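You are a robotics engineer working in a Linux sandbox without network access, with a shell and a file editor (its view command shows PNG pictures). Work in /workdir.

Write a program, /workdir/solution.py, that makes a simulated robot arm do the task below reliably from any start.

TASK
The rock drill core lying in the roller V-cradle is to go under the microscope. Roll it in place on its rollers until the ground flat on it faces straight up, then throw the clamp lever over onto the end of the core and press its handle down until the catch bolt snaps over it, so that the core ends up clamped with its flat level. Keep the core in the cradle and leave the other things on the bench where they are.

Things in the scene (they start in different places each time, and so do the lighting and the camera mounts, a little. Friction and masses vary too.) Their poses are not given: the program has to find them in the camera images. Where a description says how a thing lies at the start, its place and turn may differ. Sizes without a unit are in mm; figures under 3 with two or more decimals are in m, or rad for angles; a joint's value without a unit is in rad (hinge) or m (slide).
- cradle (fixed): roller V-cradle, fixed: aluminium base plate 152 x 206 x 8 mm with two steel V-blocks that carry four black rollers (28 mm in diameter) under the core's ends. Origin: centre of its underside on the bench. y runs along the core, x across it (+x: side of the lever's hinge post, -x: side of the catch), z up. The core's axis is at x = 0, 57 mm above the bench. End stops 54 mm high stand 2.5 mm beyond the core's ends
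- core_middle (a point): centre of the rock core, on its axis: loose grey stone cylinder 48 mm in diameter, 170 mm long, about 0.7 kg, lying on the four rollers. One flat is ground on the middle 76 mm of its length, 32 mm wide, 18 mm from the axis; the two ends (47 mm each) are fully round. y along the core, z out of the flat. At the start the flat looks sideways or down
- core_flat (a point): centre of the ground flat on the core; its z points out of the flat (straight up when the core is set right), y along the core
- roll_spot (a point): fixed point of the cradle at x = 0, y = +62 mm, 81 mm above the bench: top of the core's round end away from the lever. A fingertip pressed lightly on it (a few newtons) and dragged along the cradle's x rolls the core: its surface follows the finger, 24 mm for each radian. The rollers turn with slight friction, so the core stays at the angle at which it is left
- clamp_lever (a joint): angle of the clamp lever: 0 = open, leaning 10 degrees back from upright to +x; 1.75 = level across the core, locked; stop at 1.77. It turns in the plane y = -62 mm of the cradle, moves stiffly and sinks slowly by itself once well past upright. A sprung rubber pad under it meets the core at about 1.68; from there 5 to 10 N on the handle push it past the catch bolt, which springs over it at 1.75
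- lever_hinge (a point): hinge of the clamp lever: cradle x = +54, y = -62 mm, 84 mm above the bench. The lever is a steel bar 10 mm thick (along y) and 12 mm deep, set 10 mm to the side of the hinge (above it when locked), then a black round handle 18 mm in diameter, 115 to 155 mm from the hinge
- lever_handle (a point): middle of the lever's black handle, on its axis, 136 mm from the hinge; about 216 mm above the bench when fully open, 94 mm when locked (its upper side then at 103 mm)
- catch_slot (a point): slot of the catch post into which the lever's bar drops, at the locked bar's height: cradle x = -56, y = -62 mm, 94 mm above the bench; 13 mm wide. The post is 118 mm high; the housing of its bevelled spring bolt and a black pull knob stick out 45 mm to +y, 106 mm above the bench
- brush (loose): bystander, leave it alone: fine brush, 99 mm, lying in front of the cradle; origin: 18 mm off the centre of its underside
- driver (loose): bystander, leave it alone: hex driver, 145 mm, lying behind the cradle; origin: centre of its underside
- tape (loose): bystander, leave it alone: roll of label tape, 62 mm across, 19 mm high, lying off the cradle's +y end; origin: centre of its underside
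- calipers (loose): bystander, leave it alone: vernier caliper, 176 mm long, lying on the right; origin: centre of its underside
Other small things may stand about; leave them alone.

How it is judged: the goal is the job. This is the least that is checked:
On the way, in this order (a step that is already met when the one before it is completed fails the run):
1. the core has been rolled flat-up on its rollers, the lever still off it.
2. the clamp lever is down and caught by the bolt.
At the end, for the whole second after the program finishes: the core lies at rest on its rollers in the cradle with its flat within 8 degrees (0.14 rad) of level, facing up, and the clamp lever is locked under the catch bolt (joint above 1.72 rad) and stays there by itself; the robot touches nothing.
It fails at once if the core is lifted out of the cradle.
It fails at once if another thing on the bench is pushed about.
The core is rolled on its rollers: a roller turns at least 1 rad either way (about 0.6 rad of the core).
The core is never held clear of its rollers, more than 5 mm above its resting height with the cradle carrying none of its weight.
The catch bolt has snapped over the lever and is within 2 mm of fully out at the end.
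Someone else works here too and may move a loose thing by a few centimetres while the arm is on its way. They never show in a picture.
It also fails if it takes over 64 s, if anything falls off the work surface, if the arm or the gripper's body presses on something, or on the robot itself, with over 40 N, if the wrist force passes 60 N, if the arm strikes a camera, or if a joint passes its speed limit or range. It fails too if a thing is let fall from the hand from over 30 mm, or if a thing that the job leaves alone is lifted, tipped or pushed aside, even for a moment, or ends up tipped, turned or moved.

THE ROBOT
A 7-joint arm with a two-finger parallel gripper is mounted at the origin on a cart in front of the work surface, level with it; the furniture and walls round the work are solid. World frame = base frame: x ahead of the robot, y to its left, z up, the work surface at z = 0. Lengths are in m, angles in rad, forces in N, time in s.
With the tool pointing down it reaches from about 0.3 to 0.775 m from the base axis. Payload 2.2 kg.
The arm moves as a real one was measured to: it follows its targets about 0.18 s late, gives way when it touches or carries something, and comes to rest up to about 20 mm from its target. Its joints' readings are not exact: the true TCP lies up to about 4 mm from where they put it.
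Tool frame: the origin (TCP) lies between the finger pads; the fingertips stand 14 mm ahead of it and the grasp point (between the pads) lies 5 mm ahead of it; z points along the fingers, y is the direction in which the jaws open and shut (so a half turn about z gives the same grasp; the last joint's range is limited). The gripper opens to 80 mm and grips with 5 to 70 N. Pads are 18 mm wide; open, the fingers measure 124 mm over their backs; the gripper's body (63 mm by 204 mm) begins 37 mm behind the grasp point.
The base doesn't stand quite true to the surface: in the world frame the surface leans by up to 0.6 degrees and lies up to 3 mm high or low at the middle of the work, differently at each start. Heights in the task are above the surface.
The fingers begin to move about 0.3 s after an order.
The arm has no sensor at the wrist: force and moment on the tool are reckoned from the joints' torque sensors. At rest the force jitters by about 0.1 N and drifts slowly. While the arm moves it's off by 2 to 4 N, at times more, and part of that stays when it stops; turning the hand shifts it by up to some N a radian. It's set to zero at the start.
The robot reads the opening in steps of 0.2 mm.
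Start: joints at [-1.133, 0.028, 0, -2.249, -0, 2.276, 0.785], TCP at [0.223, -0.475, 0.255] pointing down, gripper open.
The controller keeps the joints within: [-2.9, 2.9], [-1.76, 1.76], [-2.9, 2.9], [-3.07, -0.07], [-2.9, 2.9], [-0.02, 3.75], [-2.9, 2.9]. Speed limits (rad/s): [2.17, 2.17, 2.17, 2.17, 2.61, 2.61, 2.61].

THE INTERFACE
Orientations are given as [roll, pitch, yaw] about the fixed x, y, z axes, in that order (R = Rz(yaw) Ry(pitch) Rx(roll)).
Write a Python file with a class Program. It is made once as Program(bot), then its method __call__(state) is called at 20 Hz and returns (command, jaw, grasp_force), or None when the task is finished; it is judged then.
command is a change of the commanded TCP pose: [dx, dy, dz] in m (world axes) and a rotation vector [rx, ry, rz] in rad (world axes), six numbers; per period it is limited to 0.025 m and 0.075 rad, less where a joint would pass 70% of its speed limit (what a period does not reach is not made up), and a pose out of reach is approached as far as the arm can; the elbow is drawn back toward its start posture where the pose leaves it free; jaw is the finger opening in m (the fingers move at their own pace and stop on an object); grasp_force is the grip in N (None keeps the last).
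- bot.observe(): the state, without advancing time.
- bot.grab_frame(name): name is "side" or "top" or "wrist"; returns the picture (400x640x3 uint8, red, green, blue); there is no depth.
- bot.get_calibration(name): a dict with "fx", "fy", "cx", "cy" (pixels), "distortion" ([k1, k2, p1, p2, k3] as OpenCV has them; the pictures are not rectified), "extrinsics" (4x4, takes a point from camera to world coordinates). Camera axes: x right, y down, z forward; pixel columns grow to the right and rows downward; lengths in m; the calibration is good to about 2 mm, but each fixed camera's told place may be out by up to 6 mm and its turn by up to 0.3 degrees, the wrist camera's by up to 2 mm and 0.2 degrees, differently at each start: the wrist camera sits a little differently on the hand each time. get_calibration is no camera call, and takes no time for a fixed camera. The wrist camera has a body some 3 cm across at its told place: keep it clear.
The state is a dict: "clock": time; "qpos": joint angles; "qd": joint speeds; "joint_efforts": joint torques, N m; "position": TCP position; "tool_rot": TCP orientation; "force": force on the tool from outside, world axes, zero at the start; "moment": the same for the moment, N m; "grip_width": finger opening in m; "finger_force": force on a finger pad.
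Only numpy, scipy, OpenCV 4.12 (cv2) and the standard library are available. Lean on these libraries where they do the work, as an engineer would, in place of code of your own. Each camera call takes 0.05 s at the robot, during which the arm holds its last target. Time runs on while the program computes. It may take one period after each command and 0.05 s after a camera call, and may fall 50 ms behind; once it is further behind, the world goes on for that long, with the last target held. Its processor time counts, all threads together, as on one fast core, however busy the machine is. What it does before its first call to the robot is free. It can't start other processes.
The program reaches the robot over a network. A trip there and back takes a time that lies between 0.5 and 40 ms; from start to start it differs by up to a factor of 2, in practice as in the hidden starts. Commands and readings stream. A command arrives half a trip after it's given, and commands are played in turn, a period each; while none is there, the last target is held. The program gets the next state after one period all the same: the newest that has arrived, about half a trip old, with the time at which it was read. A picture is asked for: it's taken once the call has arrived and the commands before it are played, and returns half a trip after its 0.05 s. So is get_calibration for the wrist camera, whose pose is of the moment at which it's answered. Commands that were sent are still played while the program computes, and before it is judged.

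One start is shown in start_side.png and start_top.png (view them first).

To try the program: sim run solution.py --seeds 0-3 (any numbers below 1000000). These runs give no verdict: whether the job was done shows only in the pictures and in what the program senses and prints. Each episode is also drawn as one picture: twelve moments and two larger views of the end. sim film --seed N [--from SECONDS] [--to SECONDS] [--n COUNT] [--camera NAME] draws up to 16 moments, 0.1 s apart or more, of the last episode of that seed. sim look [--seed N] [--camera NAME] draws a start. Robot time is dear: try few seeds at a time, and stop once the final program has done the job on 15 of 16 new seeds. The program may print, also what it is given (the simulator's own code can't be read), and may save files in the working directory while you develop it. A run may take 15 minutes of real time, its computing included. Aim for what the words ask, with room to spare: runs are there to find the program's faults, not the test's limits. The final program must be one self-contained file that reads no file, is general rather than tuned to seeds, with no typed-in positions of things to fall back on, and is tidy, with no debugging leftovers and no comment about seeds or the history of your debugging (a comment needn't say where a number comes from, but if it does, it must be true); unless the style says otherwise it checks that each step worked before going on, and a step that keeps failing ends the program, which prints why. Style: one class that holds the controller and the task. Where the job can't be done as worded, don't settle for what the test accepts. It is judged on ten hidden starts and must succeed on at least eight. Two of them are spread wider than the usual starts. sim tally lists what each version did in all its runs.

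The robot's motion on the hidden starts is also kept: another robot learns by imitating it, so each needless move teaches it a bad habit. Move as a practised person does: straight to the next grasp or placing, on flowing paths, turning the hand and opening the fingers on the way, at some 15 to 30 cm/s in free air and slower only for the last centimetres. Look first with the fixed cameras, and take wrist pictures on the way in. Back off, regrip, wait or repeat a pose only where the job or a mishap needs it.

View /workdir/start_side.png

View /workdir/start_top.png

```bash
cd /workdir; ls -la; sim --help; sim run --help; sim look --help; sim film --help; nproc; python -V; python -c "import matplotlib; print(matplotlib.__version__)"
```

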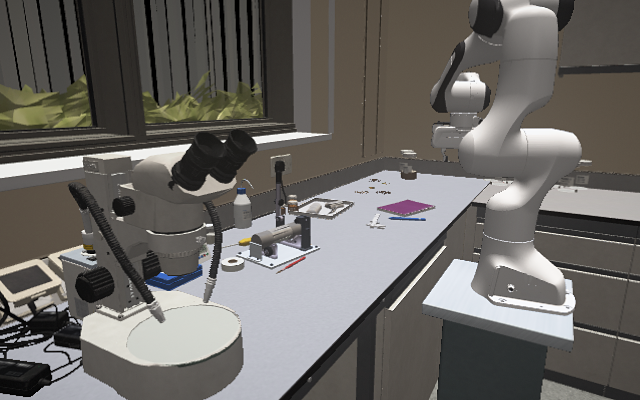

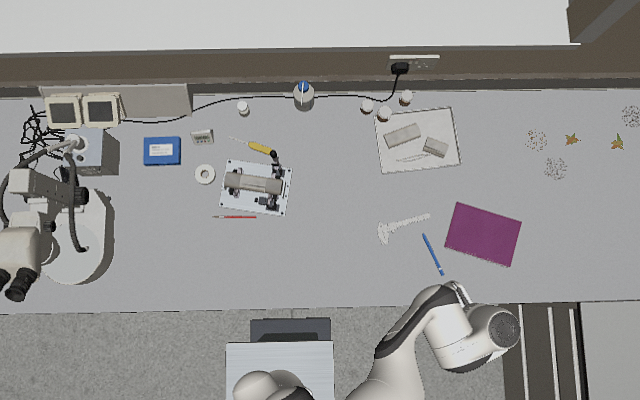

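```text
total 708
drwxr-xr-x  3 agent agent   4096 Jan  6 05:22 .
drwxr-xr-x 23 root  root    4096 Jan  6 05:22 ..
drwxr-xr-x  2 agent agent   4096 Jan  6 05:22 pics
-rw-r--r--  1 agent agent 332586 Jan  1  1970 start_side.png
-rw-r--r--  1 agent agent 376737 Jan  1  1970 start_top.png
usage: sim [-h] {run,look,film,tally} ...

positional arguments:
  {run,look,film,tally}

options:
  -h, --help            show this help message and exit
usage: sim run [-h] [--seeds SEEDS] [--film] program

positional arguments:
  program

options:
  -h, --help     show this help message and exit
  --seeds SEEDS
  --film
usage: sim look [-h] [--seed SEED] [--camera CAMERA]

options:
  -h, --help       show this help message and exit
  --seed SEED
  --camera CAMERA
usage: sim film [-h] [--seed SEED] [--from START] [--to STOP] [--n N]
                [--camera CAMERA]

options:
  -h, --help       show this help message and exit
  --seed SEED
  --from START
  --to STOP
  --n N
  --camera CAMERA
4
Python 3.13.15
Traceback (most recent call last):
  File "<string>", line 1, in <module>
    import matplotlib; print(matplotlib.__version__)
    ^^^^^^^^^^^^^^^^^
ModuleNotFoundError: No module named 'matplotlib'
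```

```bash
cd /workdir; mkdir -p dev; cat > dev/p0.py <<'E'
import numpy as np, cv2, pickle, time, os
class Program:
    def __init__(s, bot):
        s.bot=bot
    def __call__(s, st):
        d={'st':st}
        for n in ('top','side','wrist'):
            d[n]=s.bot.grab_frame(n); d[n+'_cal']=s.bot.get_calibration(n)
        i=0
        while os.path.exists(f'/workdir/dev/start{i}.pkl'): i+=1
        pickle.dump(d,open(f'/workdir/dev/start{i}.pkl','wb'))
        np.set_printoptions(precision=4,suppress=True)
        print(i,st)
        for n in ('top','side','wrist'): print(n,d[n+'_cal'])
        return None
E
sim run dev/p0.py --seeds 0; ls pics dev; sim look --seed 1 --camera top; sim look --seed 2; ls pics; sim tally
```

```text
seed 0: ran (1.47 s)
  peaks (forces smoothed over 0.04 s; joint_speed as a share of its limit): {'wrist_N': 0.05, 'joint_speed': 0.0}
  printed:
    0 {'clock': 0.0, 'qpos': array([-1.1331,  0.0278,  0.0001, -2.2525, -0.    ,  2.2766,  0.7854]), 'qd': array([-0.0024, -0.001 , -0.002 , -0.0005,  0.001 ,  0.0035,  0.0004]), 'joint_efforts': array([ -0.0681, -29.338 ,  -0.037 ,  21.5266,   0.4787,   2.4433,
             0.0296]), 'position': array([ 0.222 , -0.4742,  0.2531]), 'tool_rot': array([-3.1416,  0.0036, -1.133 ]), 'force': array([0., 0., 0.]), 'moment': array([-0.0024, -0.0016, -0.0037]), 'finger_force': 0.0, 'grip_width': 0.08058499999999999}
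    top {'fx': 503.6564783024215, 'fy': 503.6564783024215, 'cx': 319.4849177617025, 'cy': 203.93081700931188, 'distortion': array([-0.0262,  0.    ,  0.    ,  0.    ,  0.    ]), 'extrinsics': array([[ 0.0026, -0.9899,  0.1419,  0.347 ],
           [-1.    , -0.0021,  0.0039, -0.0978],
           [-0.0036, -0.1419, -0.9899,  1.5274],
           [ 0.    ,  0.    ,  0.    ,  1.    ]])}
    side {'fx': 411.0375562807992, 'fy': 411.0375562807992, 'cx': 324.25964041493773, 'cy': 201.4102945241109, 'distortion': array([0.0085, 0.    , 0.    , 0.    , 0.    ]), 'extrinsics': array([[-0.8811, -0.0931,  0.4637, -0.0942],
           [-0.4726,  0.2096, -0.856 ,  1.0237],
           [-0.0175, -0.9733, -0.2287,  0.4521],
           [ 0.    ,  0.    ,  0.    ,  1.    ]])}
    wrist {'fx': 390.4172291033804, 'fy': 390.4172291033804, 'cx': 320.9482758204829, 'cy': 196.68342204867423, 'distortion': array([-0.0703,  0.    ,  0.    ,  0.    ,  0.    ]), 'extrinsics': array([[-0.905 , -0.3923, -0.1646,  0.2742],
           [-0.4254,  0.8346,  0.3499, -0.5432],
           [ 0.0001,  0.3867, -0.9222,  0.3321],
           [ 0.    ,  0.    ,  0.    ,  1.    ]])}
1 run
dev:
p0.py
start0.pkl

pics:
picture: /workdir/pics/look_1.png
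picture: /workdir/pics/look_2.png
look_1.png
look_2.png
version 1, dev/p0.py: 1 runs, on seeds 0; peak wrist force 0 N, highest fall 0 mm, largest shift of a thing to be left alone 0 mm
The program as it stands hasn't run.
```

```bash
cd /workdir; cat > dev/v.py <<'E'
import pickle,cv2,numpy as np
d=pickle.load(open('dev/start0.pkl','rb'))
t=d['top'][130:240,190:330]; s=d['side'][150:290,200:380]
a=cv2.resize(t,None,fx=7,fy=7,interpolation=cv2.INTER_CUBIC); b=cv2.resize(s,None,fx=5.5,fy=5.5,interpolation=cv2.INTER_CUBIC)
cv2.imwrite('dev/a.png',np.hstack([a,b])[:,:,::-1])
cv2.imwrite('dev/b.png',d['wrist'][:,:,::-1])
E
python dev/v.py
```

View /workdir/dev/a.png

View /workdir/dev/b.png

View /workdir/pics/look_1.png

View /workdir/pics/look_2.png

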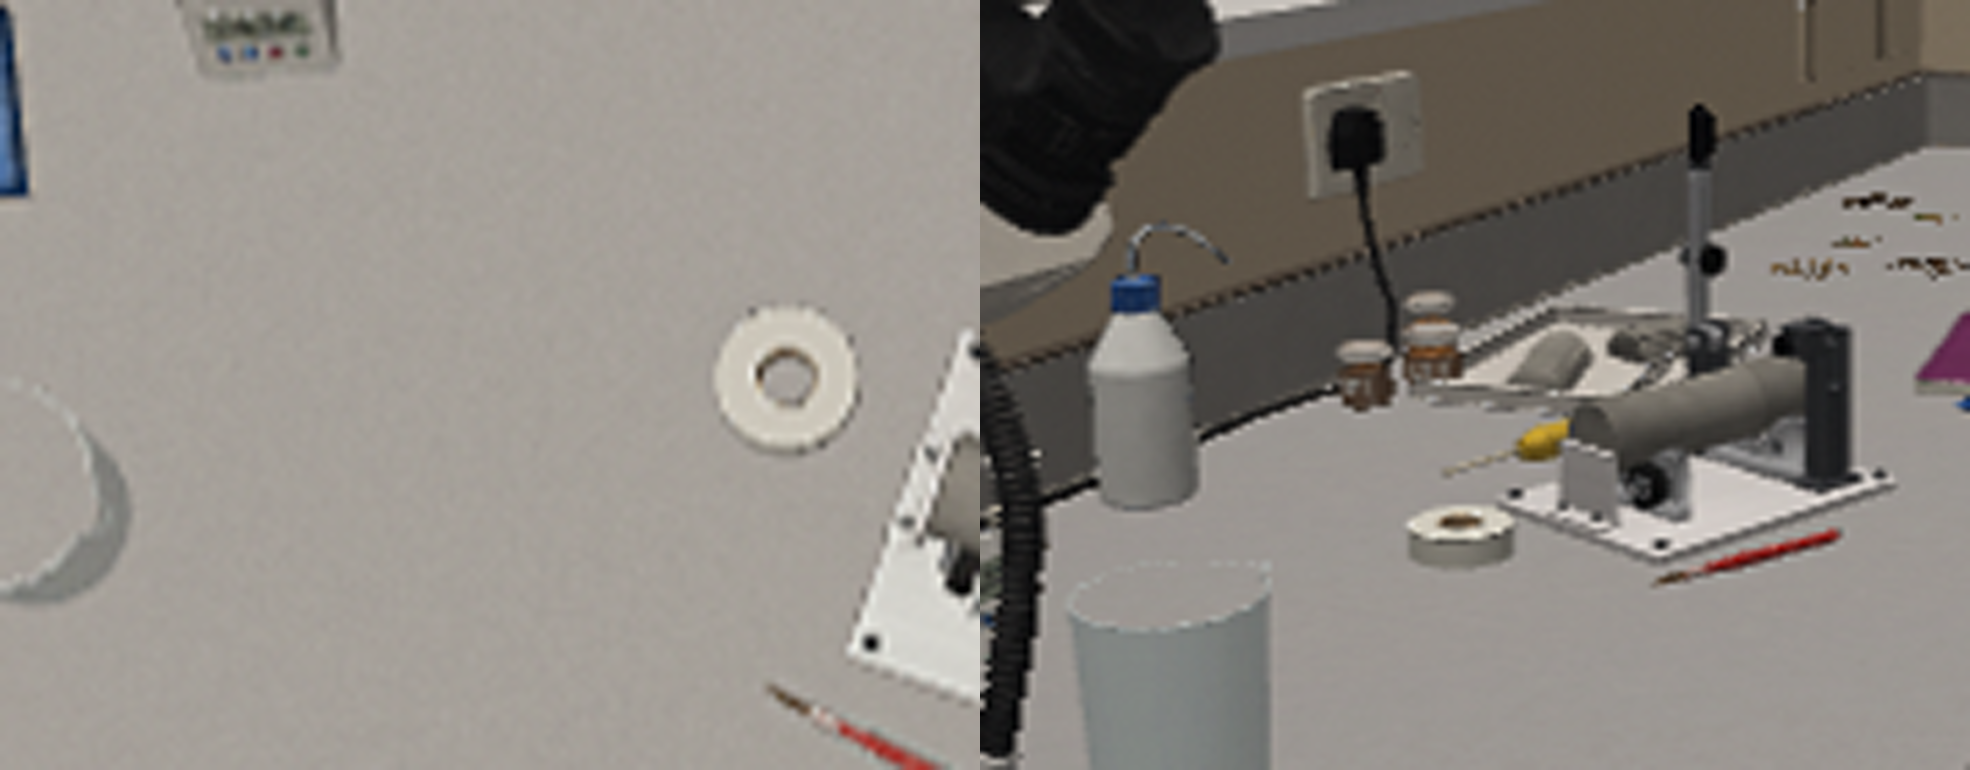

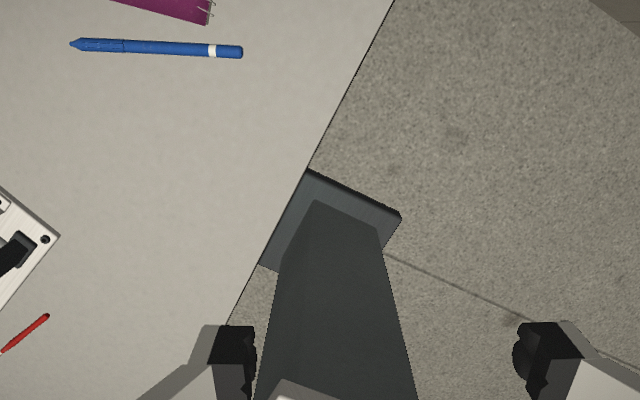

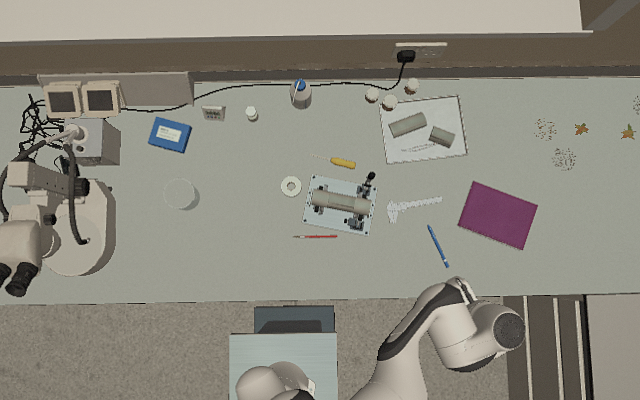

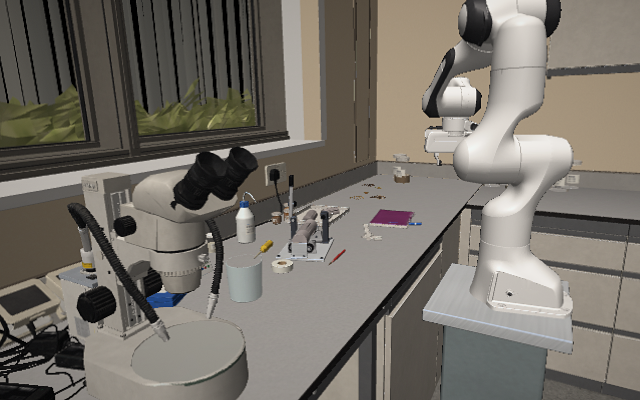

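```bash
cd /workdir; mkdir -p dev/look; for s in $(seq 0 23); do sim look --seed $s --camera top >/dev/null; mv pics/look_$s.png dev/look/top_$s.png; done
cat > dev/v.py <<'E'
import pickle,cv2,numpy as np
ims=[cv2.resize(cv2.imread(f'dev/look/top_{s}.png')[120:280,200:420],None,fx=1.5,fy=1.5,interpolation=cv2.INTER_CUBIC) for s in range(24)]
cv2.imwrite('dev/a.png',np.vstack([np.hstack(ims[i*6:i*6+6]) for i in range(4)]))
d=pickle.load(open('dev/start0.pkl','rb'))
a=cv2.resize(d['top'][140:260,290:420],None,fx=7,fy=7,interpolation=cv2.INTER_CUBIC)[:,:,::-1]
b=cv2.resize(cv2.imread('dev/look/top_0.png')[140:260,290:420],None,fx=7,fy=7,interpolation=cv2.INTER_CUBIC)
cv2.imwrite('dev/b.png',np.hstack([a,b]))
E
python dev/v.py
```

View /workdir/dev/a.png

View /workdir/dev/b.png

```text
mv: cannot stat 'pics/look_0.png': No such file or directory
[ WARN:0@0.009] global loadsave.cpp:275 findDecoder imread_('dev/look/top_0.png'): can't open/read file: check file path/integrity
Traceback (most recent call last):
  File "/workdir/dev/v.py", line 2, in <module>
    ims=[cv2.resize(cv2.imread(f'dev/look/top_{s}.png')[120:280,200:420],None,fx=1.5,fy=1.5,interpolation=cv2.INTER_CUBIC) for s in range(24)]
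                    ~~~~~~~~~~~~~~~~~~~~~~~~~~~~~~~~~~~^^^^^^^^^^^^^^^^^
TypeError: 'NoneType' object is not subscriptable
```

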